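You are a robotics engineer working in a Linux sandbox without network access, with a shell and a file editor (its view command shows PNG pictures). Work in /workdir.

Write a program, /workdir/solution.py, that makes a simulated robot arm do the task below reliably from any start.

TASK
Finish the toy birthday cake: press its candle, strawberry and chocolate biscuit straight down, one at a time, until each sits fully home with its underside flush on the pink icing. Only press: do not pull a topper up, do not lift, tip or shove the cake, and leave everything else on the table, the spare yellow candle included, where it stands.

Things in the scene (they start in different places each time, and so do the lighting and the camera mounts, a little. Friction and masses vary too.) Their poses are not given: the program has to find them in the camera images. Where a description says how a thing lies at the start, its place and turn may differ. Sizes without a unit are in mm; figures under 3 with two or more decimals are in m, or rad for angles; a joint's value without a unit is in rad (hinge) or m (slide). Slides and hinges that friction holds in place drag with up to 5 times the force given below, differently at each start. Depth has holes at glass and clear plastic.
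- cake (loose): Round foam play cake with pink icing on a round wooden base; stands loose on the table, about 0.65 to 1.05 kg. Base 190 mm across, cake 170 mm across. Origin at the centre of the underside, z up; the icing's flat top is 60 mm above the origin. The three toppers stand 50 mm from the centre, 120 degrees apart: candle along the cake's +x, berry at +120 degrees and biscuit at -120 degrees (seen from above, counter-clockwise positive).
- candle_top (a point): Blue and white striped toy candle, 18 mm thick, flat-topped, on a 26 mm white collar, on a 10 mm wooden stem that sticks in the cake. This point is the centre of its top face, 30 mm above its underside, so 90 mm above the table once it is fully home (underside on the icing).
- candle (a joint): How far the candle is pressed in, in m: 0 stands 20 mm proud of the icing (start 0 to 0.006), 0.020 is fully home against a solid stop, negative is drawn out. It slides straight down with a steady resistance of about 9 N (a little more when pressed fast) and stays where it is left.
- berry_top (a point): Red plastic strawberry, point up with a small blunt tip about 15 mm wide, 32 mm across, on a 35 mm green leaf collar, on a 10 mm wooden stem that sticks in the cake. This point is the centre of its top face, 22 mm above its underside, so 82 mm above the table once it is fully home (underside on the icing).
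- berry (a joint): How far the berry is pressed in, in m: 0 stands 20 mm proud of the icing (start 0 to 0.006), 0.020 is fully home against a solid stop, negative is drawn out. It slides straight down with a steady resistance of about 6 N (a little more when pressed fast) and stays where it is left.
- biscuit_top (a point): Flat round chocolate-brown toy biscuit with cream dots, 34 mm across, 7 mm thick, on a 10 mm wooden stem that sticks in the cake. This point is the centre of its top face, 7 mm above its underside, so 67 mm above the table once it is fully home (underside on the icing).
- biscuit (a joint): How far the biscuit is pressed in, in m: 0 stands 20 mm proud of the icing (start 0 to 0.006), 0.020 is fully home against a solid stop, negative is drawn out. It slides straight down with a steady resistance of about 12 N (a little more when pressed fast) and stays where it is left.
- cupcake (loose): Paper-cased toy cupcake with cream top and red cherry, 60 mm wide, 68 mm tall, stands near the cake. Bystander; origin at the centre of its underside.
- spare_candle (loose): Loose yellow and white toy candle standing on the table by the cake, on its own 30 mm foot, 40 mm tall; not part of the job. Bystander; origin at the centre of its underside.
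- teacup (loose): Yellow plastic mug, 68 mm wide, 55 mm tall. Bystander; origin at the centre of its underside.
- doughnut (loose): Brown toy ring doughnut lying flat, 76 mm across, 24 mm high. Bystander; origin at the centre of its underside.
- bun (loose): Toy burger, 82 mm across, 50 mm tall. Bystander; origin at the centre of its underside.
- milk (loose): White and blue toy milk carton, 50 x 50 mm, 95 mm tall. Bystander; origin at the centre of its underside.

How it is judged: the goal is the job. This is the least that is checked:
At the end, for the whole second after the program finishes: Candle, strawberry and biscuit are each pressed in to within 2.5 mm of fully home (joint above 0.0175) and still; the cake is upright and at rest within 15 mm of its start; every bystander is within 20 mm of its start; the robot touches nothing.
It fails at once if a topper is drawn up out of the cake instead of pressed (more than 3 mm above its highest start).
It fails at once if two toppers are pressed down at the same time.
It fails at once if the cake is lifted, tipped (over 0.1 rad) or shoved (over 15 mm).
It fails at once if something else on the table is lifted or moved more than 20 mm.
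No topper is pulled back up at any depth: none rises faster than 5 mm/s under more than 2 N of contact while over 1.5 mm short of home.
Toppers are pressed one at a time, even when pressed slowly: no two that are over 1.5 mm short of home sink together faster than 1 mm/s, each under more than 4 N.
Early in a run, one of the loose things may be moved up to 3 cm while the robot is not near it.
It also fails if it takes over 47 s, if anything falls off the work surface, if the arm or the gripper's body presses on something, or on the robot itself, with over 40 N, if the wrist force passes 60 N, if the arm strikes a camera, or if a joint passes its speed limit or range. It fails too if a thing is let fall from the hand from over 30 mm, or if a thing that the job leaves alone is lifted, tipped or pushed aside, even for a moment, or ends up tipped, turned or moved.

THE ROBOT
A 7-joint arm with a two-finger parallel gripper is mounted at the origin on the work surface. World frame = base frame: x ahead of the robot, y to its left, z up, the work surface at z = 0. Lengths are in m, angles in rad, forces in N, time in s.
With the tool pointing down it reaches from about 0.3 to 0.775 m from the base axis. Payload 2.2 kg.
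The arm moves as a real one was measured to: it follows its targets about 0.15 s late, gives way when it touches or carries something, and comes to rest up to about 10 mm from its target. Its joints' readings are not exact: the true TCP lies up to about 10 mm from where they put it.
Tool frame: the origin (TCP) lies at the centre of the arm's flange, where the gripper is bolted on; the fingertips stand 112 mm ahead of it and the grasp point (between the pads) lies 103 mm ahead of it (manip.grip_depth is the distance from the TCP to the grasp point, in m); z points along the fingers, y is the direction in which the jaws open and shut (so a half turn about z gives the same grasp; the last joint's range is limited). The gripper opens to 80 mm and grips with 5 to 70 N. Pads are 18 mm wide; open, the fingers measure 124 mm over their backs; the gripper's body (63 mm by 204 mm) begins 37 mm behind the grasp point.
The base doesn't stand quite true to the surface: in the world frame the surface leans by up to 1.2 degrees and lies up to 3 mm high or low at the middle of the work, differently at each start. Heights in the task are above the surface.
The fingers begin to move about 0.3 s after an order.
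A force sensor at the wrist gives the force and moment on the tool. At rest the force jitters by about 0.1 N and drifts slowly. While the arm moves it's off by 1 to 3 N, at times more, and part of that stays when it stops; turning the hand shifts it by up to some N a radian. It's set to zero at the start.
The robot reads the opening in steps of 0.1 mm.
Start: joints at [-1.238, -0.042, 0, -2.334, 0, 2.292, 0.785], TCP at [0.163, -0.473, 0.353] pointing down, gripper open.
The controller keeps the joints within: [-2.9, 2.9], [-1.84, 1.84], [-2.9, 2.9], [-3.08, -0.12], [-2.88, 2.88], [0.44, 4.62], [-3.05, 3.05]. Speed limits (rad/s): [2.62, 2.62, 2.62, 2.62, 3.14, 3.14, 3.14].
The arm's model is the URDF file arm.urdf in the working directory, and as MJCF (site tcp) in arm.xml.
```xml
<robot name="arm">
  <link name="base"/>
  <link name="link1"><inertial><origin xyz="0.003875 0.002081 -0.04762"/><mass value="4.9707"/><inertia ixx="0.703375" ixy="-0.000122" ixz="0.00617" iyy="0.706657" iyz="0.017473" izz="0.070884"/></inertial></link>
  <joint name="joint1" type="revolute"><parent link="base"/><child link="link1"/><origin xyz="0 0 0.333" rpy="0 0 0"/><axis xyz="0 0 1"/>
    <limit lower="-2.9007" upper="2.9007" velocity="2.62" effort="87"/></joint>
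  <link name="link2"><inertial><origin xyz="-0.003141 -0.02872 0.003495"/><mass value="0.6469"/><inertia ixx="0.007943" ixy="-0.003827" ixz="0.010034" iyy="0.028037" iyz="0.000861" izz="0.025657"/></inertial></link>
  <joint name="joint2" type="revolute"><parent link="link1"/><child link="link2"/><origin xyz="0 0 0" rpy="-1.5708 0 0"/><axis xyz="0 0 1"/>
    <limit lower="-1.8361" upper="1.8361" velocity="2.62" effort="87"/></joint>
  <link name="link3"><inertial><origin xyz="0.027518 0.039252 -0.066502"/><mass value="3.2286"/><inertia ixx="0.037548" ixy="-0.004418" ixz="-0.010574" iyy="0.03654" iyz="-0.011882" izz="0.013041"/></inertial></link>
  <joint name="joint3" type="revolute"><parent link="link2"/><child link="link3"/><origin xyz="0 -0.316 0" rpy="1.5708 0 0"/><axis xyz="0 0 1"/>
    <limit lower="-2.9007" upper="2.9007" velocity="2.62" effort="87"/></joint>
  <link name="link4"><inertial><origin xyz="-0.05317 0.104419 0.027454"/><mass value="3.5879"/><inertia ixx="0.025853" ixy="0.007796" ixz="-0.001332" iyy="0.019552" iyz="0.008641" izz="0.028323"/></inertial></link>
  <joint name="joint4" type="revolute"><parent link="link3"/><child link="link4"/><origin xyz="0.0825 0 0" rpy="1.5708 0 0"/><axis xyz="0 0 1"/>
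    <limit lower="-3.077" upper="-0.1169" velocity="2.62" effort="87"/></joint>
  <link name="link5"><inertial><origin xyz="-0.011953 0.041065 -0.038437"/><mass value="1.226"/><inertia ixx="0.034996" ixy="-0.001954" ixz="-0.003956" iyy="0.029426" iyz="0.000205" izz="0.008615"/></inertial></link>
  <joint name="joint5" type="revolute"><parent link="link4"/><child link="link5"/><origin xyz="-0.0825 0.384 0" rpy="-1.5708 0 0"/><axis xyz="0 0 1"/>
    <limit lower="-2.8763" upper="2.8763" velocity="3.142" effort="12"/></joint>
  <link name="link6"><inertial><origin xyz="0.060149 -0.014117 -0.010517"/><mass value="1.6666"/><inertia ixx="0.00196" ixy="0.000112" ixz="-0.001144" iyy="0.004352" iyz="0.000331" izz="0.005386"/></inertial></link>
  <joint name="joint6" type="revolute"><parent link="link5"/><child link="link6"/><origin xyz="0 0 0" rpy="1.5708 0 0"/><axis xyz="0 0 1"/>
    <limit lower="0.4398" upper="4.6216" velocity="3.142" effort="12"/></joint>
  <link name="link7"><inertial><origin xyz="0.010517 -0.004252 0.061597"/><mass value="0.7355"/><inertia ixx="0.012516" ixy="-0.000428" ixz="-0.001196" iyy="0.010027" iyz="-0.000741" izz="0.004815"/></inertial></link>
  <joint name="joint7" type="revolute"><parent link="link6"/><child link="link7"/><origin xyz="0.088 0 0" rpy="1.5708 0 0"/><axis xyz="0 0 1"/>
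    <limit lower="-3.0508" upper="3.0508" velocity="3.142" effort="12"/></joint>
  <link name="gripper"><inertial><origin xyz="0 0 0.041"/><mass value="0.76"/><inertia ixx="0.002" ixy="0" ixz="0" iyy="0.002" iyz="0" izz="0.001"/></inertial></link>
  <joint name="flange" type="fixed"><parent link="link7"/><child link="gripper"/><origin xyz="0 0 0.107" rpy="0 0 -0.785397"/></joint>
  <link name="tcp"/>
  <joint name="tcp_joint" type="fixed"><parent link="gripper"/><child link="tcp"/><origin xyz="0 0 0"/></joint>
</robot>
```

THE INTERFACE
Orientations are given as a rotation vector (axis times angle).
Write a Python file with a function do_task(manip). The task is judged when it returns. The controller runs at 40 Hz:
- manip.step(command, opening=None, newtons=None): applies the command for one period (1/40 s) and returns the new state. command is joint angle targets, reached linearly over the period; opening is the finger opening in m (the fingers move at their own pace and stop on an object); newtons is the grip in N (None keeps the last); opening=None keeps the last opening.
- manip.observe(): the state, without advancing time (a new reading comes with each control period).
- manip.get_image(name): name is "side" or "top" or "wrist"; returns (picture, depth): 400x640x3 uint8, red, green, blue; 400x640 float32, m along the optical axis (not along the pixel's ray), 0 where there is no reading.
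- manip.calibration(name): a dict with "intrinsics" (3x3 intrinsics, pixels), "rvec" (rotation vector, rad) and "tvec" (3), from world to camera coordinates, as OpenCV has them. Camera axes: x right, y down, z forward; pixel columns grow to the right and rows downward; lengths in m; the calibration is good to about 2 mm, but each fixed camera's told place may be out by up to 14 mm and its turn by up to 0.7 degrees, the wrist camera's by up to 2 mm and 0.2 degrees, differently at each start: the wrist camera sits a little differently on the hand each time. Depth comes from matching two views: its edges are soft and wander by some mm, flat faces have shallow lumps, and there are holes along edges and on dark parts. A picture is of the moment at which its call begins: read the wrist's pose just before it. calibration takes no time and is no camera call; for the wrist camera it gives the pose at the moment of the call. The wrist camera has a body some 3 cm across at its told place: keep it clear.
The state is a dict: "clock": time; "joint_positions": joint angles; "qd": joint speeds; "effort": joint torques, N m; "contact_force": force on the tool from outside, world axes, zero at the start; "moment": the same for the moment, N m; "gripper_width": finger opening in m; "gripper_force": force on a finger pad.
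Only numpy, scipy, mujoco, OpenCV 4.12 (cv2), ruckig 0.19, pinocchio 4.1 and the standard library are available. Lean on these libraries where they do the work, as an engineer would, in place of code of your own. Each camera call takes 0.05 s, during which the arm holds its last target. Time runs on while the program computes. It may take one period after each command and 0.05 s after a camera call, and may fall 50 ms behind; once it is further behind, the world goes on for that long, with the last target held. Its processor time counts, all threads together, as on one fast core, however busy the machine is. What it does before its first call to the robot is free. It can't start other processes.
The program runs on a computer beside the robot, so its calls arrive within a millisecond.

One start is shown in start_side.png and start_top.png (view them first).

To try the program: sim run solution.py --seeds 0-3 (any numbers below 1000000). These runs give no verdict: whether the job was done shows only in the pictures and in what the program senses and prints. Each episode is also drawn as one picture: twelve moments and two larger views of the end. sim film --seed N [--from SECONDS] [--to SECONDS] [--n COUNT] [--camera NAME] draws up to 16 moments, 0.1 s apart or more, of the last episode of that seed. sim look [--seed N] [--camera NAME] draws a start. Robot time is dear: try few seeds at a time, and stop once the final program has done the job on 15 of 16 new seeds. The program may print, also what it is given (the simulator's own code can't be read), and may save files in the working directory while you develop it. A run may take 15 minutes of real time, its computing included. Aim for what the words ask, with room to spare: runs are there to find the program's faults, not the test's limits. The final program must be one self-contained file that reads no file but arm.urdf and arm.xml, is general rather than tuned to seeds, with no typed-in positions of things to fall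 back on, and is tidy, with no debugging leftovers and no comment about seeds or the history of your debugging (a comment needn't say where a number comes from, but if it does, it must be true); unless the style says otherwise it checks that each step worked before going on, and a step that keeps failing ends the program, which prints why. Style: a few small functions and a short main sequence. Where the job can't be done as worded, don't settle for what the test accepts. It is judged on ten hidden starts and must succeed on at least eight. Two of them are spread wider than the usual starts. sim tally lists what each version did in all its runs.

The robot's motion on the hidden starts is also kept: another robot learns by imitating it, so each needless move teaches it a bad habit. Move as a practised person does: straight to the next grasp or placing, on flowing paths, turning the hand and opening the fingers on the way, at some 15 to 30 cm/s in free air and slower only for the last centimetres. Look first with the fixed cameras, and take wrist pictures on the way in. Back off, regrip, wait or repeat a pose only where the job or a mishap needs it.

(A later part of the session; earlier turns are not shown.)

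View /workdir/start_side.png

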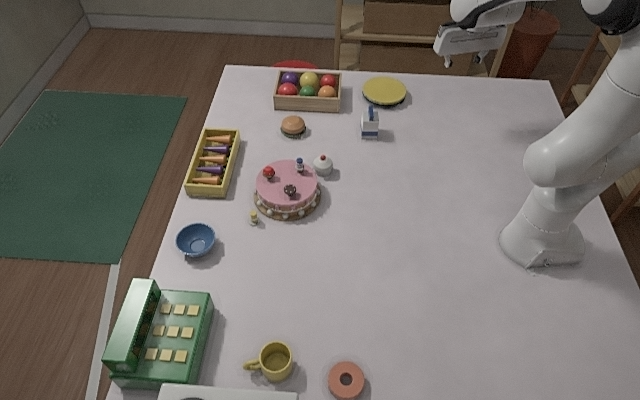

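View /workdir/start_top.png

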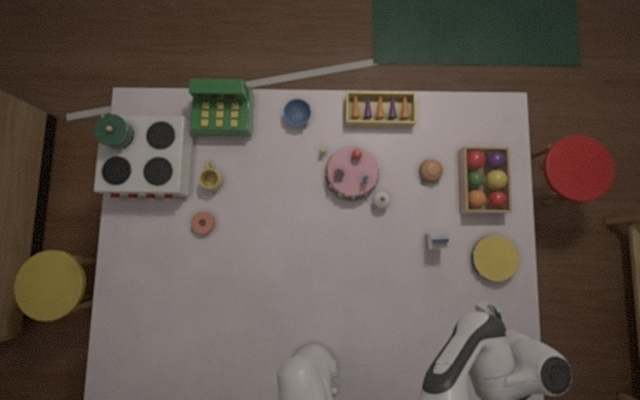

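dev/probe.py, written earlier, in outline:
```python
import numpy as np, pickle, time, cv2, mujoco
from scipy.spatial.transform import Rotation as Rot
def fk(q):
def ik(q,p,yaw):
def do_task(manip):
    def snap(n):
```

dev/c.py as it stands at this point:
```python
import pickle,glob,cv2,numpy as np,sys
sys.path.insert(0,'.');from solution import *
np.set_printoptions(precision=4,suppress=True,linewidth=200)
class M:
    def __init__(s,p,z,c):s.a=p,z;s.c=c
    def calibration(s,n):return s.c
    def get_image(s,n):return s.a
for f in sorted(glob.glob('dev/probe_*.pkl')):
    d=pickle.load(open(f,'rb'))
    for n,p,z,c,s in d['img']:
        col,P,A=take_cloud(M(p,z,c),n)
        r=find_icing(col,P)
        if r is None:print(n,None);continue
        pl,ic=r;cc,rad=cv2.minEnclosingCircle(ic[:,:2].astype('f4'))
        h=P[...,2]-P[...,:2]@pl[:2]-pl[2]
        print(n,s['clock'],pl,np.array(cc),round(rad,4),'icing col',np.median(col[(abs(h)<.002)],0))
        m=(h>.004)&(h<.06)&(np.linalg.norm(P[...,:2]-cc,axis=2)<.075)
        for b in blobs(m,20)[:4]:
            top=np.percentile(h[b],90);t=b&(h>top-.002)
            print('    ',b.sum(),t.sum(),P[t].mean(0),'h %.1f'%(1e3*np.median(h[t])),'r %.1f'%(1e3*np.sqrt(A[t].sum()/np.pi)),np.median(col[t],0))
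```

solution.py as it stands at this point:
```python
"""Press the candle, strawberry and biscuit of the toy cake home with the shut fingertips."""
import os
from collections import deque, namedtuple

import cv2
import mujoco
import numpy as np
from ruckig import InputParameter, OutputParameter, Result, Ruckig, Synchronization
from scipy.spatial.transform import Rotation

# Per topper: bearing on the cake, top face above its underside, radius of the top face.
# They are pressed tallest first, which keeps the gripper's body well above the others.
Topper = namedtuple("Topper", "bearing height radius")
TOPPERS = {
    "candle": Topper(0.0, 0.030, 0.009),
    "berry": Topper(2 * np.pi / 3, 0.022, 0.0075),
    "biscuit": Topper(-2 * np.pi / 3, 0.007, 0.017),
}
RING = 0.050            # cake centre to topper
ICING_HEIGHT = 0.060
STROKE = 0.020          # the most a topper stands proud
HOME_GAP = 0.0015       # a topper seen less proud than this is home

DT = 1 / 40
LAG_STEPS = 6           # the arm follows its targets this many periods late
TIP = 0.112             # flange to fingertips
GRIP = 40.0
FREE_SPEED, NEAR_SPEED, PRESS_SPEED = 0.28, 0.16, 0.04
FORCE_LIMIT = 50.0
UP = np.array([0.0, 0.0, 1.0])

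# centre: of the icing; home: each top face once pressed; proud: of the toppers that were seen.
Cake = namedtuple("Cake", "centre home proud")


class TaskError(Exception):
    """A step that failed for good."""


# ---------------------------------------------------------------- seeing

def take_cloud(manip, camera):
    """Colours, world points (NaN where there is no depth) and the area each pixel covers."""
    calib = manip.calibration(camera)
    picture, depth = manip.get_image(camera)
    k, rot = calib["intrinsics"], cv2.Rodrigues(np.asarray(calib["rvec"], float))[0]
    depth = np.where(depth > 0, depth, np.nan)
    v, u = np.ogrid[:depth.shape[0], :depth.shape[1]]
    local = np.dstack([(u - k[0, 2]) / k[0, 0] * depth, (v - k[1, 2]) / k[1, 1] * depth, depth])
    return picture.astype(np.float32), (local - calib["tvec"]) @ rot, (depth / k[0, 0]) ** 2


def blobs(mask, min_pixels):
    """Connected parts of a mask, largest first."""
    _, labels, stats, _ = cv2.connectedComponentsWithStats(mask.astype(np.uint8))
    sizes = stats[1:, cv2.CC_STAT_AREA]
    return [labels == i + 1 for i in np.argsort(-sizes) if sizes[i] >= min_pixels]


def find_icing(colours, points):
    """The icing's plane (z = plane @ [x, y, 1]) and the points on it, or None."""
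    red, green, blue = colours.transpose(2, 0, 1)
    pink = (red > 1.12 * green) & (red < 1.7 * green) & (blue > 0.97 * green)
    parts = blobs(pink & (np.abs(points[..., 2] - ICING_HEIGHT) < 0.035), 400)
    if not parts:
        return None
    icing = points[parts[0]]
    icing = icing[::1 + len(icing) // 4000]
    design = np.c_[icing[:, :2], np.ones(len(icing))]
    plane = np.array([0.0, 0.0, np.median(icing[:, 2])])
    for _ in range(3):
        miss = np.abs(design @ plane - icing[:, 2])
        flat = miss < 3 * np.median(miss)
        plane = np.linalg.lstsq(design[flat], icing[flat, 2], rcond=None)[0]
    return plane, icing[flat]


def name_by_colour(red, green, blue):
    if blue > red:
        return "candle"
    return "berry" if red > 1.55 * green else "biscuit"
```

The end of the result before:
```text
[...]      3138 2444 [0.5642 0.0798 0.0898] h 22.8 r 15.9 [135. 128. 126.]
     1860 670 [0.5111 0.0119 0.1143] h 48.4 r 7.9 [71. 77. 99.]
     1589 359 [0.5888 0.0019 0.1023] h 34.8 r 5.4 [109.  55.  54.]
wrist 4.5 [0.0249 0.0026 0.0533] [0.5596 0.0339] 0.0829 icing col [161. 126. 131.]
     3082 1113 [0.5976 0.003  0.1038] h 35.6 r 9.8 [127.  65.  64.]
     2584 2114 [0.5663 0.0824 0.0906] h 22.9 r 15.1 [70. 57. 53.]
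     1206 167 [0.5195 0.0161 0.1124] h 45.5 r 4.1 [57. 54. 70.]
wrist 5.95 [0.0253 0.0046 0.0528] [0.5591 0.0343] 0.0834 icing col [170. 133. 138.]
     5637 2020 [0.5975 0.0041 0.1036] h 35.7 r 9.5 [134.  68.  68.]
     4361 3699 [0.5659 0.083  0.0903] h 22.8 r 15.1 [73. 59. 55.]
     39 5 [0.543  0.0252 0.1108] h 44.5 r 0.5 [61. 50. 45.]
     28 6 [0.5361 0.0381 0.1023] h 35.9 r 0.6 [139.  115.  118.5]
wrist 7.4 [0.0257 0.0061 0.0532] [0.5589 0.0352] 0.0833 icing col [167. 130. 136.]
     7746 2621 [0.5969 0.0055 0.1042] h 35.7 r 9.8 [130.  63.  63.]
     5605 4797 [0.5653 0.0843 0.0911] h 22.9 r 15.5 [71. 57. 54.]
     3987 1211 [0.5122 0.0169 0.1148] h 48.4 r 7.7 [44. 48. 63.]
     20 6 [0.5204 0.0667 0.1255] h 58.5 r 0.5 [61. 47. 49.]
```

```bash
cd /workdir; python - <<'E'
s=open('solution.py').read()
s=s[:s.index('def name_by_colour')]
s=s.replace('''# Per topper: bearing on the cake, top face above its underside, radius of the top face.
''','''# Per topper: its bearing on the cake and the height of its top face above its underside.
''').replace('"bearing height radius"','"bearing height"').replace('0.030, 0.009','0.030').replace('0.022, 0.0075','0.022').replace('0.007, 0.017','0.007')
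s=s.replace('''"""Colours, world points (NaN where there is no depth) and the area each pixel covers."""''','''"""Colours and world points (NaN where there is no depth) of one picture."""''').replace(" @ rot, (depth / k[0, 0]) ** 2"," @ rot")
s=s.replace("ICING_HEIGHT = 0.060","ICING_RADIUS, ICING_HEIGHT = 0.085, 0.060")
s=s.replace("TIP = 0.112 ","READING_AGE = 0.018     # a moving hand is this far ahead of its readings, in s\nTIP = 0.112 ")
s+='''def name_by_colour(colours):
    red, green, blue = colours.T
    if np.mean(red > 1.6 * green) > 0.25:
        return "berry"
    return "candle" if np.mean(blue > 1.1 * red) > 0.08 else "biscuit"


def find_tops(colours, points, plane, icing):
    """Centre of the top face of each topper whose top is in full view."""
    height = points[..., 2] - points[..., :2] @ plane[:2] - plane[2]
    middle, radius = cv2.minEnclosingCircle(icing[:, :2].astype(np.float32))
    on_cake = np.linalg.norm(points[..., :2] - middle, axis=2) < radius - 0.005
    hidden = np.pad(height[1:-1, 1:-1] > 0.07, 1, constant_values=True)  # fingers, picture's rim
    hidden = cv2.dilate(hidden.astype(np.uint8), np.ones((11, 11), np.uint8)) > 0
    tops = {}
    for part in blobs(on_cake & (height > 0.004) & (height < 0.06), len(icing) / 100)[:3]:
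        face = part & (height > np.percentile(height[part], 90) - 0.002)
        if not hidden[face].any():
            tops.setdefault(name_by_colour(colours[part]), points[face].mean(axis=0))
    return tops


def find_cake(manip, camera, shift=0.0):
    """Fit the ring of toppers to one picture; None unless two or more are seen and agree."""
    colours, points = take_cloud(manip, camera)
    found = find_icing(colours, points)
    if found is None:
        return None
    plane, icing = found
    tops = find_tops(colours, points, plane, icing)
    if len(tops) < 2:
        return None
    ring = {name: RING * np.exp(1j * t.bearing) for name, t in TOPPERS.items()}
    model = np.array([ring[name] for name in tops])
    seen = np.array([complex(*top[:2]) for top in tops.values()])
    turn = np.exp(1j * np.angle(np.vdot(model - model.mean(), seen - seen.mean())))
    centre = seen.mean() - turn * model.mean()
    spread = np.percentile(np.abs(icing[:, :2] @ [1, 1j] - centre), 98)
    if np.abs(centre + turn * model - seen).max() > 0.008 or spread > ICING_RADIUS + 0.01:
        return None

    def on_icing(c):
        return np.array([c.real, c.imag, plane @ [c.real, c.imag, 1.0]])

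    home = {name: on_icing(centre + turn * ring[name]) + t.height * UP for name, t in TOPPERS.items()}
    proud = {name: top[2] - home[name][2] for name, top in tops.items()}
    return Cake(on_icing(centre) + shift, {name: p + shift for name, p in home.items()}, proud)


# ---------------------------------------------------------------- moving

class Arm:
    """Leads the fingertips, pointing down, along jerk-limited paths in (x, y, z, yaw)."""

    def __init__(self, manip):
        self.manip = manip
        self.model = MODEL
        self.data = mujoco.MjData(self.model)
        self.state = manip.observe()
        self.command = np.array(self.state["joint_positions"], float)
        self.tip, rot, _ = self.kinematics(self.command)
        self.velocity = np.zeros(3)
        self.yaw = np.arctan2(rot[1, 0], rot[0, 0])
        self.trim = np.zeros(3)
        self.trail = deque([self.tip] * LAG_STEPS, LAG_STEPS)
        self.planner, self.path, self.out = Ruckig(4, DT), InputParameter(4), OutputParameter(4)
        self.path.current_position = [*self.tip, self.yaw]
        self.path.max_acceleration = [0.7, 0.7, 0.7, 2.0]
        self.path.max_jerk = [5.0, 5.0, 5.0, 12.0]
        self.path.synchronization = Synchronization.Phase

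    def kinematics(self, joints):
        """Fingertip position, tool rotation and fingertip Jacobian."""
        self.data.qpos[:] = joints
        mujoco.mj_kinematics(self.model, self.data)
        mujoco.mj_comPos(self.model, self.data)
        rot = self.data.site("tcp").xmat.reshape(3, 3).copy()
        tip = self.data.site("tcp").xpos + TIP * rot[:, 2]
        jac = np.zeros((6, 7))
        mujoco.mj_jac(self.model, self.data, jac[:3], jac[3:], tip, self.model.body("gripper").id)
        return tip, rot, jac

    def step(self, goal, speed, trim_axes=(1, 1, 1)):
        """One period towards goal; returns how far the path still has to go.

        The trim takes up what friction and load leave between the path and the fingertips.
        """
        way = np.abs(goal - np.array(self.path.current_position[:3]))
        share = np.maximum(way / max(np.linalg.norm(way), 1e-6), 0.5)
        self.path.max_velocity = [*(speed * share), 0.9]
        self.path.target_position = [*goal, self.yaw]
        self.planner.update(self.path, self.out)
        self.out.pass_to_input(self.path)
        *point, yaw = self.out.new_position
        self.trim += TRIM_GAIN * DT * (self.trail[0] - self.tip) * trim_axes
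        self.trim = np.clip(self.trim, -0.025, 0.025)
        self.trail.append(np.array(point))
        wanted = Rotation.from_euler("xz", [np.pi, yaw]).as_matrix()
        for _ in range(2):
            tip, rot, jac = self.kinematics(self.command)
            error = np.r_[point + self.trim - tip, Rotation.from_matrix(wanted @ rot.T).as_rotvec()]
            self.command += jac.T @ np.linalg.solve(jac @ jac.T + 1e-4 * np.eye(6), error)
        self.state = self.manip.step(self.command.copy(), 0.0, GRIP)
        self.tip, _, jac = self.kinematics(self.state["joint_positions"])
        self.velocity = jac[:3] @ self.state["qd"]
        return np.linalg.norm(goal - point)

    def move(self, goal, speed, blend=1e-4, trim_axes=(1, 1, 1)):
        """Head for goal and hand over to the next move, still under way, within blend of it."""
        while self.step(goal, speed, trim_axes) > blend:
            pass

    def look(self):
        return find_cake(self.manip, "wrist", READING_AGE * self.velocity)


# ---------------------------------------------------------------- the job

def viewpoint(cake, beside):
    """Where the wrist camera sees all toppers past the fingers, as near to beside as may be."""
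    out = np.r_[cake.centre[:2], 0.0] / np.linalg.norm(cake.centre[:2])
    across = np.cross(UP, out)
    return cake.centre - 0.035 * out + across * (across @ (beside - cake.centre)) + 0.135 * UP


def survey(arm, cake, beside, blend):
    """Take a wrist picture on the way to the viewpoint; look from higher up if it fails."""
    arm.move(viewpoint(cake, beside), FREE_SPEED, blend)
    seen = arm.look()
    for extra in (0.04, 0.08):
        if seen is None:
            arm.move(viewpoint(cake, cake.centre) + extra * UP, NEAR_SPEED)
            seen = arm.look()
    if seen is None:
        raise TaskError("the wrist camera cannot make out the cake and its toppers")
    return seen


def press(arm, home, top):
    arm.move(top + 0.012 * UP, NEAR_SPEED, 0.006)
    rest = arm.state["contact_force"][2]
    goal = home - 0.07 * UP
    heights = deque(maxlen=8)
    while arm.step(goal, PRESS_SPEED, (1, 1, 0)) > 0.001:
        force = arm.state["contact_force"][2] - rest
        heights.append(arm.tip[2])
        if force > 42 or (force > 8 and arm.tip[2] < home[2] + 0.003 and np.ptp(heights) < 0.0005):
            break


def do_task(manip):
    cake = find_cake(manip, "side") or find_cake(manip, "top")
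    arm = Arm(manip)
    arm.yaw = np.arctan2(cake.centre[1], cake.centre[0])
    print(cake)
    cake = survey(arm, cake, cake.home["candle"], 0.015)
    print(cake)
    for i, name in enumerate(TOPPERS):
        home = cake.home[name]
        top = home + cake.proud.get(name, STROKE) * UP
        if i:
            arm.move(np.r_[arm.trail[-1][:2], max(top[2], arm.tip[2]) + 0.025], NEAR_SPEED, 0.015, (1, 1, 0))
        arm.move(top + 0.025 * UP, NEAR_SPEED, 0.015)
        manip.mark(name, home, top)
        press(arm, home, top)
    arm.move(home + 0.04 * UP, NEAR_SPEED, 0.02, (1, 1, 0))
    print(survey(arm, cake, cake.centre, 1e-4))
'''
s=s.replace("GRIP = 40.0","GRIP = 40.0\nTRIM_GAIN = 3.0\nMODEL = mujoco.MjModel.from_xml_path('arm.xml')")
open('solution.py','w').write(s)
E
cat > dev/wrap.txt <<'E'

# ---- dev logging
import pickle, time
_do=do_task
class _M:
    def __init__(s,m):s.m=m;s.log=[];s.img=[];s.marks=[]
    def __getattr__(s,n):return getattr(s.m,n)
    def step(s,q,*a,**k):
        r=s.m.step(q,*a,**k);s.log.append((np.array(q),r));return r
    def mark(s,*a):s.marks.append((len(s.log),)+a)
    def get_image(s,n):
        c=s.m.calibration(n);st=s.m.observe();p,z=s.m.get_image(n);s.img.append((n,p,z,c,st));return p,z
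def do_task(manip):
    np.set_printoptions(precision=4,suppress=True,linewidth=200)
    m=_M(manip)
    try:_do(m)
    finally:pickle.dump(dict(log=m.log,img=m.img,marks=m.marks),open(f'/workdir/dev/run_{time.time_ns()}.pkl','wb'))
E
cat > dev/c.py <<'E'
import pickle,glob,cv2,numpy as np,sys,time
sys.path.insert(0,'.');from solution import *
np.set_printoptions(precision=4,suppress=True,linewidth=200)
class M:
    def __init__(s,p,z,c):s.a=p,z;s.c=c
    def calibration(s,n):return s.c
    def get_image(s,n):return s.a
for f in sorted(glob.glob(sys.argv[1])):
    d=pickle.load(open(f,'rb'))
    for n,p,z,c,s in d['img']:
        t=time.process_time();k=find_cake(M(p,z,c),n);t=time.process_time()-t
        print(n,s['clock'],'%.3f'%t,k and (k.centre,k.home['candle'],{a:round(float(b)*1e3,1) for a,b in k.proud.items()}))
E
python dev/c.py 'dev/probe_*.pkl'
```

```text
side 0.0 0.141 (array([0.6469, 0.0467, 0.0522]), array([0.6053, 0.0743, 0.0827]), {'biscuit': 19.4, 'candle': 14.7, 'berry': 16.0})
top 0.05 0.050 (array([0.6609, 0.042 , 0.0642]), array([0.619 , 0.0694, 0.0944]), {'berry': 16.0, 'biscuit': 21.4, 'candle': 14.6})
wrist 2.225 0.048 None
wrist 2.65 0.062 (array([0.6567, 0.0373, 0.072 ]), array([0.6147, 0.0644, 0.1012]), {'berry': 16.7, 'candle': 15.8})
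wrist 4.5 0.064 (array([0.6589, 0.0394, 0.0719]), array([0.6171, 0.0669, 0.1011]), {'biscuit': 19.2, 'berry': 16.5})
wrist 5.95 0.066 (array([0.6585, 0.04  , 0.0718]), array([0.6166, 0.0673, 0.101 ]), {'biscuit': 19.2, 'berry': 16.6})
wrist 7.4 0.063 None
side 0.0 0.063 (array([0.5374, 0.0082, 0.0569]), array([ 0.4904, -0.0088,  0.089 ]), {'biscuit': 16.1, 'berry': 17.4, 'candle': 14.9})
top 0.05 0.062 (array([0.5273, 0.025 , 0.0581]), array([0.4798, 0.0095, 0.0892]), {'berry': 20.4, 'biscuit': 16.9, 'candle': 17.9})
wrist 2.225 0.050 None
wrist 2.65 0.063 (array([0.5456, 0.0057, 0.0676]), array([ 0.4984, -0.0108,  0.0979]), {'biscuit': 16.2, 'candle': 16.5})
wrist 4.5 0.065 (array([0.547 , 0.0089, 0.068 ]), array([ 0.4997, -0.0075,  0.098 ]), {'berry': 18.1, 'biscuit': 16.2, 'candle': 16.5})
wrist 5.95 0.078 (array([0.5463, 0.0096, 0.0676]), array([ 0.4991, -0.007 ,  0.0976]), {'berry': 18.2, 'biscuit': 16.2})
wrist 7.4 0.064 (array([0.5464, 0.0106, 0.0681]), array([ 0.4992, -0.006 ,  0.098 ]), {'biscuit': 16.2, 'candle': 16.5})
side 0.0 0.062 (array([0.5679, 0.0484, 0.0562]), array([0.5215, 0.0299, 0.0852]), {'biscuit': 16.7, 'berry': 12.8, 'candle': 15.2})
top 0.05 0.063 (array([0.5646, 0.0374, 0.0719]), array([0.5183, 0.0186, 0.1013]), {'berry': 13.9, 'biscuit': 17.8})
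wrist 2.225 0.063 None
wrist 2.65 0.063 (array([0.5574, 0.0305, 0.0669]), array([0.511 , 0.0118, 0.0959]), {'biscuit': 15.9, 'candle': 18.4})
wrist 4.5 0.064 (array([0.5587, 0.0336, 0.0673]), array([0.5122, 0.0152, 0.0961]), {'berry': 13.6, 'biscuit': 15.9})
wrist 5.95 0.065 (array([0.5585, 0.0343, 0.0671]), array([0.512 , 0.0157, 0.0958]), {'berry': 13.7, 'biscuit': 15.8})
wrist 7.4 0.065 (array([0.5581, 0.0356, 0.0677]), array([0.5118, 0.0168, 0.0964]), {'berry': 13.7, 'biscuit': 15.9, 'candle': 18.4})
```

```bash
cd /workdir; cat > dev/go.sh <<'E'
cd /workdir; mkdir -p dev/old; mv dev/run_*.pkl dev/old 2>/dev/null; cat solution.py dev/wrap.txt > dev/t.py; sim run dev/t.py --seeds $1
E
cat > dev/p.py <<'E'
import pickle,glob,numpy as np,sys
sys.path.insert(0,'dev');from probe import fk
import matplotlib;matplotlib.use('Agg');import matplotlib.pyplot as plt
fs=sorted(glob.glob('dev/run_*.pkl'))[:4]
fig,ax=plt.subplots(4,len(fs),figsize=(9*len(fs),14),squeeze=False)
for j,f in enumerate(fs):
    d=pickle.load(open(f,'rb'));L=d['log']
    t=np.array([s['clock'] for q,s in L]);X=np.array([fk(s['joint_positions'])[0] for q,s in L]);C=np.array([fk(q)[0] for q,s in L]);F=np.array([s['contact_force'] for q,s in L])
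    ax[0,j].plot(t,X[:,2],t,C[:,2]);ax[1,j].plot(t,F);ax[3,j].plot(t[1:],np.linalg.norm(np.diff(X,axis=0),axis=1)/np.diff(t))
    for i,n,h,top in d['marks']:
        sl=slice(i,i+100);ax[0,j].plot(t[sl],0*t[sl]+h[2],'k:',t[sl],0*t[sl]+top[2],'k:')
        ax[2,j].set_prop_cycle(None);ax[2,j].plot(t[sl],1e3*(X[sl,:2]-h[:2]));ax[2,j].plot(t[sl],1e3*(C[sl,:2]-h[:2]),':')
    ax[2,j].set_ylim(-20,20)
    for a in ax[:,j]:a.grid();a.set_xlim(0,t[-1])
plt.tight_layout();plt.savefig('dev/o.png',dpi=90)
E
bash dev/go.sh 0-1; python dev/p.py
```

```text
seed 0: ran (14.3 s)
  peaks (forces smoothed over 0.04 s; joint_speed as a share of its limit): {'wrist_N': 35.66, 'joint_speed': 0.36}
  printed:
    Cake(centre=array([0.6469, 0.0467, 0.0522]), home={'candle': array([0.6053, 0.0743, 0.0827]), 'berry': array([ 0.6439, -0.0032,  0.0739]), 'biscuit': array([0.6917, 0.069 , 0.0589])}, proud={'biscuit': np.float64(0.01939032820573401), 'candle': np.float64(0.014734005535551223), 'berry': np.float64(0.01598520365380178)})
    Cake(centre=array([0.6607, 0.0431, 0.0723]), home={'candle': array([0.6187, 0.0703, 0.1016]), 'berry': array([ 0.6582, -0.0068,  0.094 ]), 'biscuit': array([0.7052, 0.0659, 0.0804])}, proud={'berry': np.float64(0.016724454710237965), 'candle': np.float64(0.015828403071080466)})
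    Cake(centre=array([0.6569, 0.0375, 0.0736]), home={'candle': array([0.6146, 0.0641, 0.1028]), 'berry': array([ 0.655 , -0.0124,  0.0954]), 'biscuit': array([0.7011, 0.0609, 0.0817])}, proud={'biscuit': np.float64(-4.301205119544571e-05), 'berry': np.float64(-0.000955396576306583), 'candle': np.float64(9.372665434237426e-05)})
seed 1: ran (13.72 s)
  peaks (forces smoothed over 0.04 s; joint_speed as a share of its limit): {'wrist_N': 41.95, 'joint_speed': 0.35}
  printed:
    Cake(centre=array([0.5374, 0.0082, 0.0569]), home={'candle': array([ 0.4904, -0.0088,  0.089 ]), 'berry': array([ 0.5756, -0.024 ,  0.0777]), 'biscuit': array([0.5462, 0.0575, 0.0631])}, proud={'biscuit': np.float64(0.01606661927795973), 'berry': np.float64(0.017392349696081708), 'candle': np.float64(0.014872837297342428)})
    Cake(centre=array([0.549 , 0.01  , 0.0674]), home={'candle': array([ 0.5017, -0.0063,  0.0976]), 'berry': array([ 0.5868, -0.0227,  0.0899]), 'biscuit': array([0.5584, 0.0591, 0.0737])}, proud={'biscuit': np.float64(0.0162861762923234), 'candle': np.float64(0.016518012102605895)})
    Cake(centre=array([0.5455, 0.0069, 0.0696]), home={'candle': array([ 0.4981, -0.009 ,  0.0997]), 'berry': array([ 0.583 , -0.0262,  0.0921]), 'biscuit': array([0.5554, 0.0559, 0.0761])}, proud={'berry': np.float64(-0.000987823377674793), 'biscuit': np.float64(3.2698780441237085e-06), 'candle': np.float64(-0.0003479558280115591)})
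seed 0 drawn, picture: /workdir/pics/film_7_0.png
seed 1 drawn, picture: /workdir/pics/film_7_1.png
2 run
Traceback (most recent call last):
  File "/workdir/dev/p.py", line 3, in <module>
    import matplotlib;matplotlib.use('Agg');import matplotlib.pyplot as plt
    ^^^^^^^^^^^^^^^^^
ModuleNotFoundError: No module named 'matplotlib'
```

```bash
cd /workdir; cat > dev/p.py <<'E'
import pickle,glob,numpy as np,sys
sys.path.insert(0,'dev');from probe import fk
np.set_printoptions(precision=1,suppress=True,linewidth=200,floatmode='fixed')
f=sorted(glob.glob('dev/run_*.pkl'))[int(sys.argv[1])]
d=pickle.load(open(f,'rb'));L=d['log']
t=np.array([s['clock'] for q,s in L]);X=np.array([fk(s['joint_positions'])[0] for q,s in L]);C=np.array([fk(q)[0] for q,s in L]);F=np.array([s['contact_force'] for q,s in L])
V=np.gradient(X,t,axis=0)
M=d['marks'];k=0
for i in range(M[0][0]-45,len(L),int(sys.argv[2])):
    if k+1<len(M) and i>=M[k+1][0]-12:k+=1
    h=M[k][2]
    print('%5.2f'%t[i],M[k][1][:3],'x',1e3*(X[i]-h),'c',1e3*(C[i]-h),'F',F[i],'v %.0f'%(1e3*np.linalg.norm(V[i])),'tilt',1e3*fk(L[i][1]['joint_positions'])[1][:2,2])
E
python dev/p.py 1 3
```

View /workdir/pics/film_7_1.png

```text
 1.68 can x [-135.3 -177.4  117.6] c [-107.8 -148.5  112.8] F [-0.7  2.7  0.5] v 264 tilt [-24.7  -5.3]
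 1.75 can x [-125.0 -160.6  116.2] c [ -94.9 -132.1  110.4] F [ 0.2  2.6 -0.9] v 264 tilt [-21.7 -11.1]
 1.82 can x [-114.0 -144.1  114.6] c [ -81.7 -115.9  107.9] F [1.6 3.4 2.0] v 268 tilt [-18.1 -15.4]
 1.90 can x [-102.0 -127.6  112.9] c [-68.5 -99.6 105.6] F [1.4 2.9 1.6] v 276 tilt [-13.6 -16.3]
 1.98 can x [ -89.4 -111.0  111.1] c [-55.5 -83.4 103.2] F [0.8 3.0 0.5] v 283 tilt [ -8.7 -13.3]
 2.05 can x [-76.4 -94.2 109.1] c [-42.7 -67.3 101.0] F [0.9 2.8 0.4] v 283 tilt [-4.2 -6.9]
 2.12 can x [-63.7 -77.9 107.0] c [-30.4 -51.5  98.9] F [0.3 4.6 0.2] v 272 tilt [-1.7 -2.2]
 2.20 can x [-51.3 -62.2 104.9] c [-18.4 -36.1  96.9] F [ 2.4  4.0 -1.7] v 263 tilt [-0.8  0.4]
 2.27 can x [-39.3 -47.0 102.8] c [ -6.6 -22.2  95.1] F [3.0 3.4 1.3] v 258 tilt [-0.7  1.4]
 2.35 can x [-27.5 -32.1 100.9] c [  3.6 -11.7  93.4] F [1.2 3.7 0.8] v 247 tilt [-0.6  1.6]
 2.48 can x [ -9.4 -11.6  97.8] c [ 9.3 -6.3 91.6] F [ 2.2  4.8 -0.3] v 164 tilt [1.6 2.5]
 2.55 can x [-2.3 -6.1 95.4] c [10.9 -4.8 87.9] F [ 1.5  4.4 -0.6] v 95 tilt [1.0 4.8]
 2.62 can x [ 2.2 -4.5 92.5] c [10.5 -4.5 80.7] F [1.7 4.0 1.1] v 62 tilt [-1.3  6.3]
 2.70 can x [ 3.9 -4.3 88.3] c [ 9.6 -4.0 70.7] F [1.5 2.5 1.2] v 70 tilt [-7.3  7.4]
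 2.77 can x [ 3.5 -4.0 82.0] c [ 8.8 -3.2 59.5] F [0.5 3.2 1.5] v 97 tilt [-13.8   7.4]
 2.85 can x [ 3.1 -3.5 73.7] c [ 8.1 -2.4 48.8] F [1.8 2.8 0.8] v 127 tilt [-18.0   7.1]
 2.92 can x [ 2.2 -2.9 63.1] c [ 7.5 -1.8 39.5] F [0.4 2.9 0.7] v 151 tilt [-20.8   7.4]
 3.00 can x [ 1.2 -2.3 51.7] c [ 7.1 -1.2 30.9] F [-0.2  2.6 -0.5] v 151 tilt [-22.9   8.7]
 3.08 can x [ 0.6 -1.7 40.9] c [ 6.9 -0.7 25.4] F [ 0.6  2.5 -1.0] v 135 tilt [-24.1  10.5]
 3.15 can x [ 0.5 -1.0 31.8] c [ 6.8 -0.5 23.6] F [1.5 3.2 0.0] v 108 tilt [-24.5  12.2]
 3.23 can x [ 0.7 -0.4 25.0] c [ 6.7 -0.5 23.9] F [ 1.9  3.3 -1.6] v 69 tilt [-24.2  14.0]
 3.30 can x [ 0.8  0.1 21.7] c [ 6.6 -0.5 24.2] F [ 0.6  3.0 -1.0] v 23 tilt [-23.3  15.4]
 3.38 can x [ 1.2  0.4 21.4] c [ 6.4 -0.6 22.6] F [ 0.5  3.2 -0.0] v 11 tilt [-21.8  15.4]
 3.45 can x [ 1.8  0.6 21.8] c [ 6.1 -0.8 19.7] F [0.9 3.4 0.5] v 5 tilt [-20.5  15.2]
 3.52 can x [ 1.9  0.5 21.7] c [ 5.7 -1.0 16.7] F [0.8 3.4 0.1] v 7 tilt [-20.1  13.6]
 3.60 can x [ 1.8 -0.2 21.3] c [ 5.4 -1.1 13.7] F [ 1.3  3.1 -0.5] v 16 tilt [-20.3  10.6]
 3.67 can x [ 1.5 -0.8 19.7] c [ 5.0 -1.1 10.7] F [ 0.8  3.0 -0.2] v 30 tilt [-20.8   8.3]
 3.75 can x [ 0.9 -1.1 17.0] c [ 4.7 -0.9  7.7] F [ 2.1  3.3 -0.1] v 43 tilt [-21.5   7.5]
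 3.83 can x [ 0.7 -1.2 14.1] c [ 4.6 -0.7  4.7] F [-3.4  4.3 11.6] v 20 tilt [-20.7   7.4]
 3.90 can x [ 0.7 -1.1 13.7] c [ 4.5 -0.5  1.7] F [-4.0  3.1 11.9] v 2 tilt [-20.5   4.2]
 3.98 can x [ 0.6 -1.1 13.5] c [ 4.3 -0.4 -1.3] F [-3.4  3.7 11.8] v 4 tilt [-20.2   0.2]
 4.05 can x [ 0.6 -1.1 13.0] c [ 4.2 -0.2 -4.3] F [-2.6  4.2 12.3] v 10 tilt [-18.7  -3.5]
 4.12 can x [ 0.5 -1.0 11.9] c [ 4.1  0.0 -7.3] F [-2.3  3.5 12.6] v 21 tilt [-16.5  -6.3]
 4.20 can x [ 0.5 -1.0  9.9] c [  4.0   0.2 -10.3] F [-2.2  3.2 13.0] v 32 tilt [-14.8  -7.9]
 4.28 can x [ 0.5 -1.0  7.2] c [  4.0   0.4 -13.3] F [-1.5  3.8 13.1] v 39 tilt [-14.0  -8.5]
 4.35 can x [ 0.4 -0.9  4.1] c [  3.9   0.6 -16.3] F [-1.7  3.6 13.5] v 42 tilt [-13.3  -8.3]
 4.42 can x [ 0.4 -0.9  0.9] c [  3.8   0.7 -19.3] F [-1.5  2.5 13.7] v 43 tilt [-12.5  -8.0]
 4.50 can x [ 0.3 -0.9 -2.3] c [  3.8   0.9 -22.3] F [-0.9  3.5 13.8] v 31 tilt [-11.5  -7.6]
 4.58 can x [ 0.8 -1.0 -2.7] c [  3.6   1.1 -25.3] F [-5.4  3.5 25.3] v 2 tilt [ -9.1 -10.1]
 4.65 can x [ 0.8 -0.9 -2.8] c [  3.5   1.2 -28.3] F [-7.7  3.1 30.9] v 1 tilt [ -8.6 -13.7]
 4.72 can x [ 0.8 -0.9 -2.9] c [  3.3   1.4 -31.2] F [-9.2  3.8 34.3] v 1 tilt [ -8.0 -17.4]
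 4.80 can x [ 0.9 -0.9 -2.9] c [  3.1   1.6 -33.4] F [-10.4   4.4  37.9] v 1 tilt [ -7.5 -21.3]
 4.88 can x [ 0.9 -0.9 -2.9] c [  3.0   1.7 -32.8] F [-11.5   4.3  40.5] v 1 tilt [ -6.9 -25.2]
 4.95 can x [ 0.9 -0.8 -2.9] c [  2.8   1.9 -28.3] F [-12.1   3.6  39.6] v 1 tilt [ -6.4 -28.0]
 5.03 can x [ 0.9 -0.8 -2.8] c [  2.6   2.0 -20.0] F [-10.7   3.7  35.0] v 2 tilt [ -6.3 -28.7]
 5.10 can x [ 1.0 -0.9 -2.7] c [ 2.4  2.2 -8.8] F [-8.8  4.7 26.6] v 3 tilt [ -6.0 -28.9]
 5.17 can x [ 1.0 -0.7 -2.4] c [2.2 2.3 3.2] F [-6.5  2.6 15.8] v 5 tilt [ -5.5 -29.0]
 5.25 can x [ 1.1 -0.5 -2.1] c [ 2.0  2.4 14.8] F [0.0 2.3 0.6] v 11 tilt [ -5.6 -25.9]
 5.33 can x [ 2.2  1.1 -0.4] c [ 1.8  2.3 25.3] F [-0.3  2.8 -0.8] v 62 tilt [ -4.0 -15.6]
 5.40 can x [5.3 3.2 5.4] c [ 2.6  0.7 34.3] F [ 0.6  2.5 -1.7] v 117 tilt [ 5.0 -4.5]
 5.47 can x [ 8.3  3.5 14.8] c [ 6.1 -1.7 40.5] F [ 1.1  3.3 -0.6] v 144 tilt [13.6  0.7]
 5.55 can x [10.3  1.6 25.6] c [13.0 -4.2 44.1] F [2.0 2.9 1.0] v 148 tilt [18.2 -1.0]
 5.62 can x [12.4 -1.5 35.3] c [22.8 -6.4 45.8] F [-0.2  3.6  0.8] v 128 tilt [21.3 -6.8]
 5.70 ber x [-68.7  11.8  50.1] c [-50.8   8.1  53.4] F [-0.3  2.4  0.1] v 108 tilt [ 24.3 -13.0]
 5.78 ber x [-62.8  10.1  55.1] c [-38.0   6.4  51.8] F [ 0.2  3.7 -0.0] v 109 tilt [ 26.7 -14.7]
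 5.85 ber x [-54.8   9.1  58.6] c [-24.1   4.7  49.3] F [0.1 3.0 0.3] v 127 tilt [ 29.2 -11.5]
 5.92 ber x [-44.5   8.0  60.1] c [-10.5   2.9  46.1] F [-0.6  4.0 -0.5] v 154 tilt [31.6 -5.8]
 6.00 ber x [-32.2   6.2  59.1] c [ 0.2  1.4 42.3] F [-0.6  1.7  1.5] v 176 tilt [33.1 -0.3]
 6.08 ber x [-19.4   4.1  55.4] c [ 6.7  0.5 37.1] F [1.7 1.7 2.1] v 179 tilt [32.7  5.6]
 6.15 ber x [-8.1  2.4 49.3] c [ 9.5 -0.3 30.9] F [2.2 3.3 0.6] v 163 tilt [29.7 11.9]
 6.22 ber x [-0.3  1.4 41.1] c [10.3 -0.7 26.5] F [1.5 4.2 0.8] v 143 tilt [24.8 17.8]
 6.30 ber x [ 3.8  1.0 32.1] c [ 9.9 -0.7 24.2] F [ 2.1  2.8 -1.1] v 118 tilt [18.1 22.2]
 6.38 ber x [ 5.4  1.1 24.8] c [ 8.9 -0.7 22.6] F [ 0.4  3.4 -1.1] v 77 tilt [11.1 24.8]
 6.45 ber x [ 5.8  1.4 20.9] c [ 7.7 -0.8 19.9] F [ 1.7  3.0 -1.0] v 32 tilt [ 7.0 25.7]
 6.53 ber x [ 5.7  1.6 19.6] c [ 6.4 -1.0 16.9] F [ 1.6  2.7 -0.2] v 7 tilt [ 5.4 24.7]
 6.60 ber x [ 5.6  1.4 19.3] c [ 5.1 -1.1 13.9] F [1.4 3.3 0.1] v 8 tilt [ 5.2 22.6]
 6.67 ber x [ 4.9  0.9 18.3] c [ 3.9 -1.3 10.9] F [0.9 2.7 0.6] v 29 tilt [ 3.4 20.5]
 6.75 ber x [ 3.3  0.5 15.9] c [ 2.9 -1.3  7.9] F [2.1 3.4 5.0] v 28 tilt [-1.1 18.8]
 6.83 ber x [ 3.4  0.5 15.6] c [ 2.1 -1.2  4.9] F [0.9 3.4 8.3] v 1 tilt [-0.6 17.3]
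 6.90 ber x [ 3.3  0.5 15.5] c [ 1.4 -1.2  1.9] F [ 0.8  3.8 10.1] v 2 tilt [-0.5 15.4]
 6.97 ber x [ 3.3  0.5 15.3] c [ 0.6 -1.2 -1.1] F [ 1.1  4.1 12.2] v 4 tilt [-0.6 13.4]
 7.05 ber x [ 3.1  0.4 15.0] c [-0.1 -1.2 -4.1] F [ 3.7  4.1 11.8] v 6 tilt [-0.9 11.0]
 7.12 ber x [ 3.1  0.5 14.2] c [-0.8 -1.1 -7.1] F [ 3.4  4.6 13.2] v 17 tilt [-0.6  8.6]
 7.20 ber x [ 3.0  0.5 12.5] c [ -1.5  -1.1 -10.1] F [ 3.7  4.3 12.6] v 30 tilt [0.5 7.3]
 7.28 ber x [3.0 0.5 9.9] c [ -2.1  -1.1 -13.1] F [ 4.8  3.6 12.7] v 38 tilt [2.1 7.0]
 7.35 ber x [2.9 0.5 6.8] c [ -2.8  -1.1 -16.1] F [ 4.2  3.8 13.3] v 42 tilt [3.6 7.3]
 7.42 ber x [2.8 0.5 3.6] c [ -3.4  -1.1 -19.1] F [ 5.0  4.3 13.1] v 42 tilt [4.9 7.9]
 7.50 ber x [2.8 0.5 0.5] c [ -4.1  -1.2 -22.1] F [ 5.7  4.3 13.8] v 41 tilt [6.2 8.4]
 7.58 ber x [ 2.7  0.6 -2.5] c [ -4.7  -1.2 -25.1] F [ 5.8  4.2 13.1] v 40 tilt [7.4 8.8]
 7.65 ber x [ 2.9  0.5 -4.3] c [ -5.3  -1.2 -28.1] F [ 0.1  4.5 23.8] v 1 tilt [9.2 8.5]
 7.72 ber x [ 2.8  0.6 -4.4] c [ -6.0  -1.3 -31.1] F [ 1.4  4.5 25.5] v 2 tilt [9.3 7.0]
 7.80 ber x [ 2.7  0.6 -4.5] c [ -6.6  -1.3 -34.1] F [ 1.0  4.7 28.8] v 2 tilt [9.5 5.2]
 7.88 ber x [ 2.7  0.5 -4.6] c [ -7.2  -1.4 -36.8] F [ 0.1  4.9 32.3] v 2 tilt [9.6 3.2]
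 7.95 ber x [ 2.7  0.5 -4.7] c [ -7.8  -1.4 -37.3] F [-0.3  5.0 35.2] v 1 tilt [10.0  1.2]
 8.03 ber x [ 2.6  0.5 -4.7] c [ -8.4  -1.4 -34.2] F [-0.2  5.3 35.3] v 1 tilt [11.2 -0.5]
 8.10 ber x [ 2.6  0.6 -4.6] c [ -9.0  -1.5 -27.1] F [ 1.2  4.9 32.0] v 2 tilt [12.6 -1.1]
 8.18 ber x [ 2.6  0.6 -4.4] c [ -9.6  -1.5 -16.8] F [ 3.3  4.9 25.1] v 3 tilt [13.5 -1.2]
 8.25 ber x [ 2.7  0.5 -4.1] c [-10.2  -1.6  -5.3] F [ 5.3  5.6 15.6] v 5 tilt [13.9 -1.5]
 8.32 ber x [ 2.7  0.6 -3.7] c [-10.8  -1.6   5.3] F [5.5 4.6 6.6] v 8 tilt [14.4 -1.9]
 8.40 ber x [ 1.6  0.2 -3.1] c [-11.7  -1.3  13.3] F [2.4 3.4 0.7] v 32 tilt [13.8 -3.0]
 8.47 ber x [-0.9 -0.4 -1.5] c [-13.9   1.3  19.8] F [ 1.1  3.1 -1.7] v 51 tilt [12.5 -3.3]
 8.55 ber x [-2.5 -0.5  3.4] c [-16.6   7.7  24.9] F [ 0.6  3.1 -0.6] v 88 tilt [14.2 -3.0]
 8.62 ber x [-3.9  1.8 10.6] c [-19.2  17.8  28.8] F [ 1.6  2.9 -0.1] v 116 tilt [16.0 -3.0]
 8.70 bis x [ 22.1 -73.6  33.8] c [  6.1 -52.0  47.7] F [ 1.4  1.7 -0.5] v 151 tilt [16.6 -2.1]
 8.78 bis x [ 18.6 -62.9  39.4] c [  3.2 -39.7  48.9] F [1.5 2.1 0.4] v 180 tilt [15.9  1.7]
 8.85 bis x [ 14.4 -50.1  42.8] c [  0.4 -27.7  49.0] F [1.4 1.8 0.8] v 190 tilt [14.5  5.3]
 8.93 bis x [  9.9 -36.7  44.1] c [ -2.1 -16.3  48.5] F [-0.2  3.5 -0.6] v 187 tilt [11.7  6.9]
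 9.00 bis x [  5.5 -23.8  43.8] c [-4.2 -6.9 47.9] F [ 0.5  2.7 -0.6] v 174 tilt [7.7 7.2]
 9.07 bis x [  1.9 -12.2  42.9] c [-5.3 -1.4 46.6] F [ 0.3  3.2 -0.4] v 148 tilt [3.5 7.7]
 9.15 bis x [-0.9 -3.1 41.9] c [-5.0  0.3 43.1] F [0.9 4.1 0.8] v 103 tilt [0.1 7.9]
 9.22 bis x [-2.8  2.3 41.0] c [-4.5 -0.2 38.6] F [1.8 4.3 0.2] v 51 tilt [-2.6  7.7]
 9.30 bis x [-4.3  3.7 39.9] c [-3.7 -1.4 35.1] F [1.3 4.6 0.2] v 27 tilt [-5.4  7.4]
 9.38 bis x [-5.8  1.8 38.4] c [-2.3 -2.1 33.2] F [ 0.3  2.4 -0.1] v 47 tilt [-9.0  6.1]
 9.45 bis x [-6.5 -1.2 36.8] c [-0.7 -2.3 31.3] F [1.0 3.2 0.1] v 42 tilt [-12.2   4.7]
 9.53 bis x [-7.0 -3.3 35.0] c [ 1.0 -1.9 28.4] F [ 0.5  2.9 -0.2] v 31 tilt [-15.3   4.4]
 9.60 bis x [-7.4 -3.8 33.1] c [ 2.8 -1.2 25.4] F [0.7 3.3 0.4] v 26 tilt [-18.2   5.3]
 9.68 bis x [-7.0 -3.3 31.0] c [ 4.6 -0.4 22.4] F [ 1.4  2.9 -0.1] v 35 tilt [-19.3   6.3]
 9.75 bis x [-5.8 -2.2 28.6] c [ 6.3  0.2 19.4] F [0.7 3.1 0.9] v 44 tilt [-19.4   6.8]
 9.82 bis x [-4.2 -1.0 25.7] c [ 7.6  0.5 16.4] F [1.4 3.3 0.6] v 48 tilt [-19.5   7.2]
 9.90 bis x [-2.6 -0.1 22.5] c [ 8.6  0.6 13.4] F [ 0.7  3.0 -0.2] v 49 tilt [-19.9   7.5]
 9.97 bis x [-1.1  0.2 19.2] c [ 9.3  0.6 10.4] F [ 0.8  3.2 -0.5] v 48 tilt [-20.4   7.9]
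10.05 bis x [ 0.1  0.2 15.8] c [9.5 0.5 7.4] F [2.2 3.4 0.8] v 46 tilt [-21.1   8.2]
10.12 bis x [ 0.9  0.1 13.8] c [9.6 0.4 4.4] F [-3.9  3.0 11.0] v 8 tilt [-21.4   7.7]
10.20 bis x [ 1.0  0.1 13.7] c [9.5 0.3 1.4] F [-3.1  2.9 10.4] v 3 tilt [-20.6   5.3]
10.28 bis x [ 1.0  0.1 13.5] c [ 9.4  0.2 -1.6] F [-3.8  3.2 11.9] v 4 tilt [-20.2   2.5]
10.35 bis x [ 1.0  0.1 13.2] c [ 9.3  0.2 -4.6] F [-3.2  3.5 12.5] v 7 tilt [-19.8  -0.3]
10.43 bis x [ 0.9  0.1 12.2] c [ 9.2  0.1 -7.6] F [-3.1  3.9 13.1] v 19 tilt [-19.2  -2.7]
10.50 bis x [ 0.9  0.1 10.3] c [  9.1   0.1 -10.6] F [-2.3  4.2 12.9] v 31 tilt [-18.3  -3.9]
10.57 bis x [0.9 0.1 7.7] c [  9.0   0.0 -13.6] F [-2.6  4.2 12.6] v 39 tilt [-17.4  -3.9]
10.65 bis x [0.8 0.1 4.6] c [  8.9  -0.0 -16.6] F [-2.4  4.1 12.9] v 42 tilt [-16.6  -3.3]
10.72 bis x [0.8 0.2 1.4] c [  8.8  -0.1 -19.6] F [-2.6  4.0 12.8] v 43 tilt [-16.2  -2.7]
10.80 bis x [ 0.7  0.2 -1.8] c [  8.7  -0.2 -22.6] F [-3.0  4.9 12.9] v 32 tilt [-16.2  -2.2]
10.88 bis x [ 1.3  0.1 -2.2] c [  8.5  -0.2 -25.6] F [-6.2  4.1 21.4] v 2 tilt [-14.6  -3.2]
10.95 bis x [ 1.3  0.2 -2.3] c [  8.3  -0.3 -28.6] F [-9.2  3.7 29.0] v 1 tilt [-14.2  -5.1]
11.03 bis x [ 1.3  0.2 -2.4] c [  8.1  -0.3 -31.6] F [-10.2   3.3  31.7] v 2 tilt [-13.8  -6.8]
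11.10 bis x [ 1.4  0.1 -2.5] c [  7.8  -0.4 -33.8] F [-11.4   3.6  36.1] v 1 tilt [-13.2  -8.7]
11.18 bis x [ 1.4  0.1 -2.5] c [  7.6  -0.4 -33.2] F [-13.1   3.6  38.3] v 1 tilt [-12.6 -10.8]
11.25 bis x [ 1.5  0.1 -2.5] c [  7.3  -0.5 -28.7] F [-10.6   3.6  36.5] v 2 tilt [-12.0 -12.3]
11.32 bis x [ 1.6  0.1 -2.4] c [  7.0  -0.5 -20.3] F [-9.6  3.8 32.2] v 2 tilt [-11.8 -12.6]
11.40 bis x [ 1.7  0.1 -2.3] c [ 6.7 -0.6 -9.2] F [-7.5  5.0 24.4] v 3 tilt [-11.5 -12.7]
11.47 bis x [ 1.8  0.2 -2.0] c [ 6.3 -0.6  2.8] F [-5.2  4.2 13.9] v 5 tilt [-11.0 -12.7]
11.55 bis x [ 2.2  0.2 -1.6] c [ 5.9 -0.7 14.8] F [-0.5  3.4  1.4] v 14 tilt [-10.1 -12.8]
11.62 bis x [ 4.2 -0.0  0.1] c [ 5.3 -0.7 26.6] F [ 0.4  2.4 -1.5] v 65 tilt [ -5.9 -11.9]
11.70 bis x [8.1 0.3 6.2] c [ 3.8 -1.1 37.9] F [ 0.4  3.0 -2.5] v 125 tilt [ 4.5 -6.9]
11.78 bis x [11.5  0.8 16.4] c [-0.8 -3.6 50.5] F [ 1.1  3.1 -0.8] v 161 tilt [15.1 -1.9]
11.85 bis x [13.2  0.3 29.4] c [-8.8 -9.5 65.3] F [0.7 3.5 1.2] v 183 tilt [19.3 -0.9]
11.93 bis x [11.8 -1.8 43.5] c [-18.5 -17.0  82.1] F [2.5 3.8 1.0] v 203 tilt [19.1 -0.6]
12.00 bis x [ 6.8 -6.8 58.5] c [-28.5 -25.1  99.3] F [ 3.4  2.4 -1.2] v 244 tilt [16.3  0.3]
12.07 bis x [ -0.8 -14.9  75.1] c [-38.6 -33.4 115.1] F [ 3.0  4.6 -2.5] v 285 tilt [13.3  1.4]
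12.15 bis x [-10.0 -24.8  92.9] c [-48.3 -41.3 127.4] F [ 1.7  3.3 -0.7] v 303 tilt [10.7  1.7]
12.22 bis x [-20.7 -34.7 109.9] c [-56.8 -47.9 135.4] F [0.7 3.9 2.8] v 288 tilt [8.2 0.7]
12.30 bis x [-32.4 -43.3 123.9] c [-62.3 -51.5 138.8] F [2.2 2.3 2.0] v 245 tilt [ 5.7 -1.7]
12.38 bis x [-43.7 -49.7 133.3] c [-63.7 -51.9 138.5] F [0.4 1.3 1.0] v 192 tilt [ 4.3 -4.9]
```

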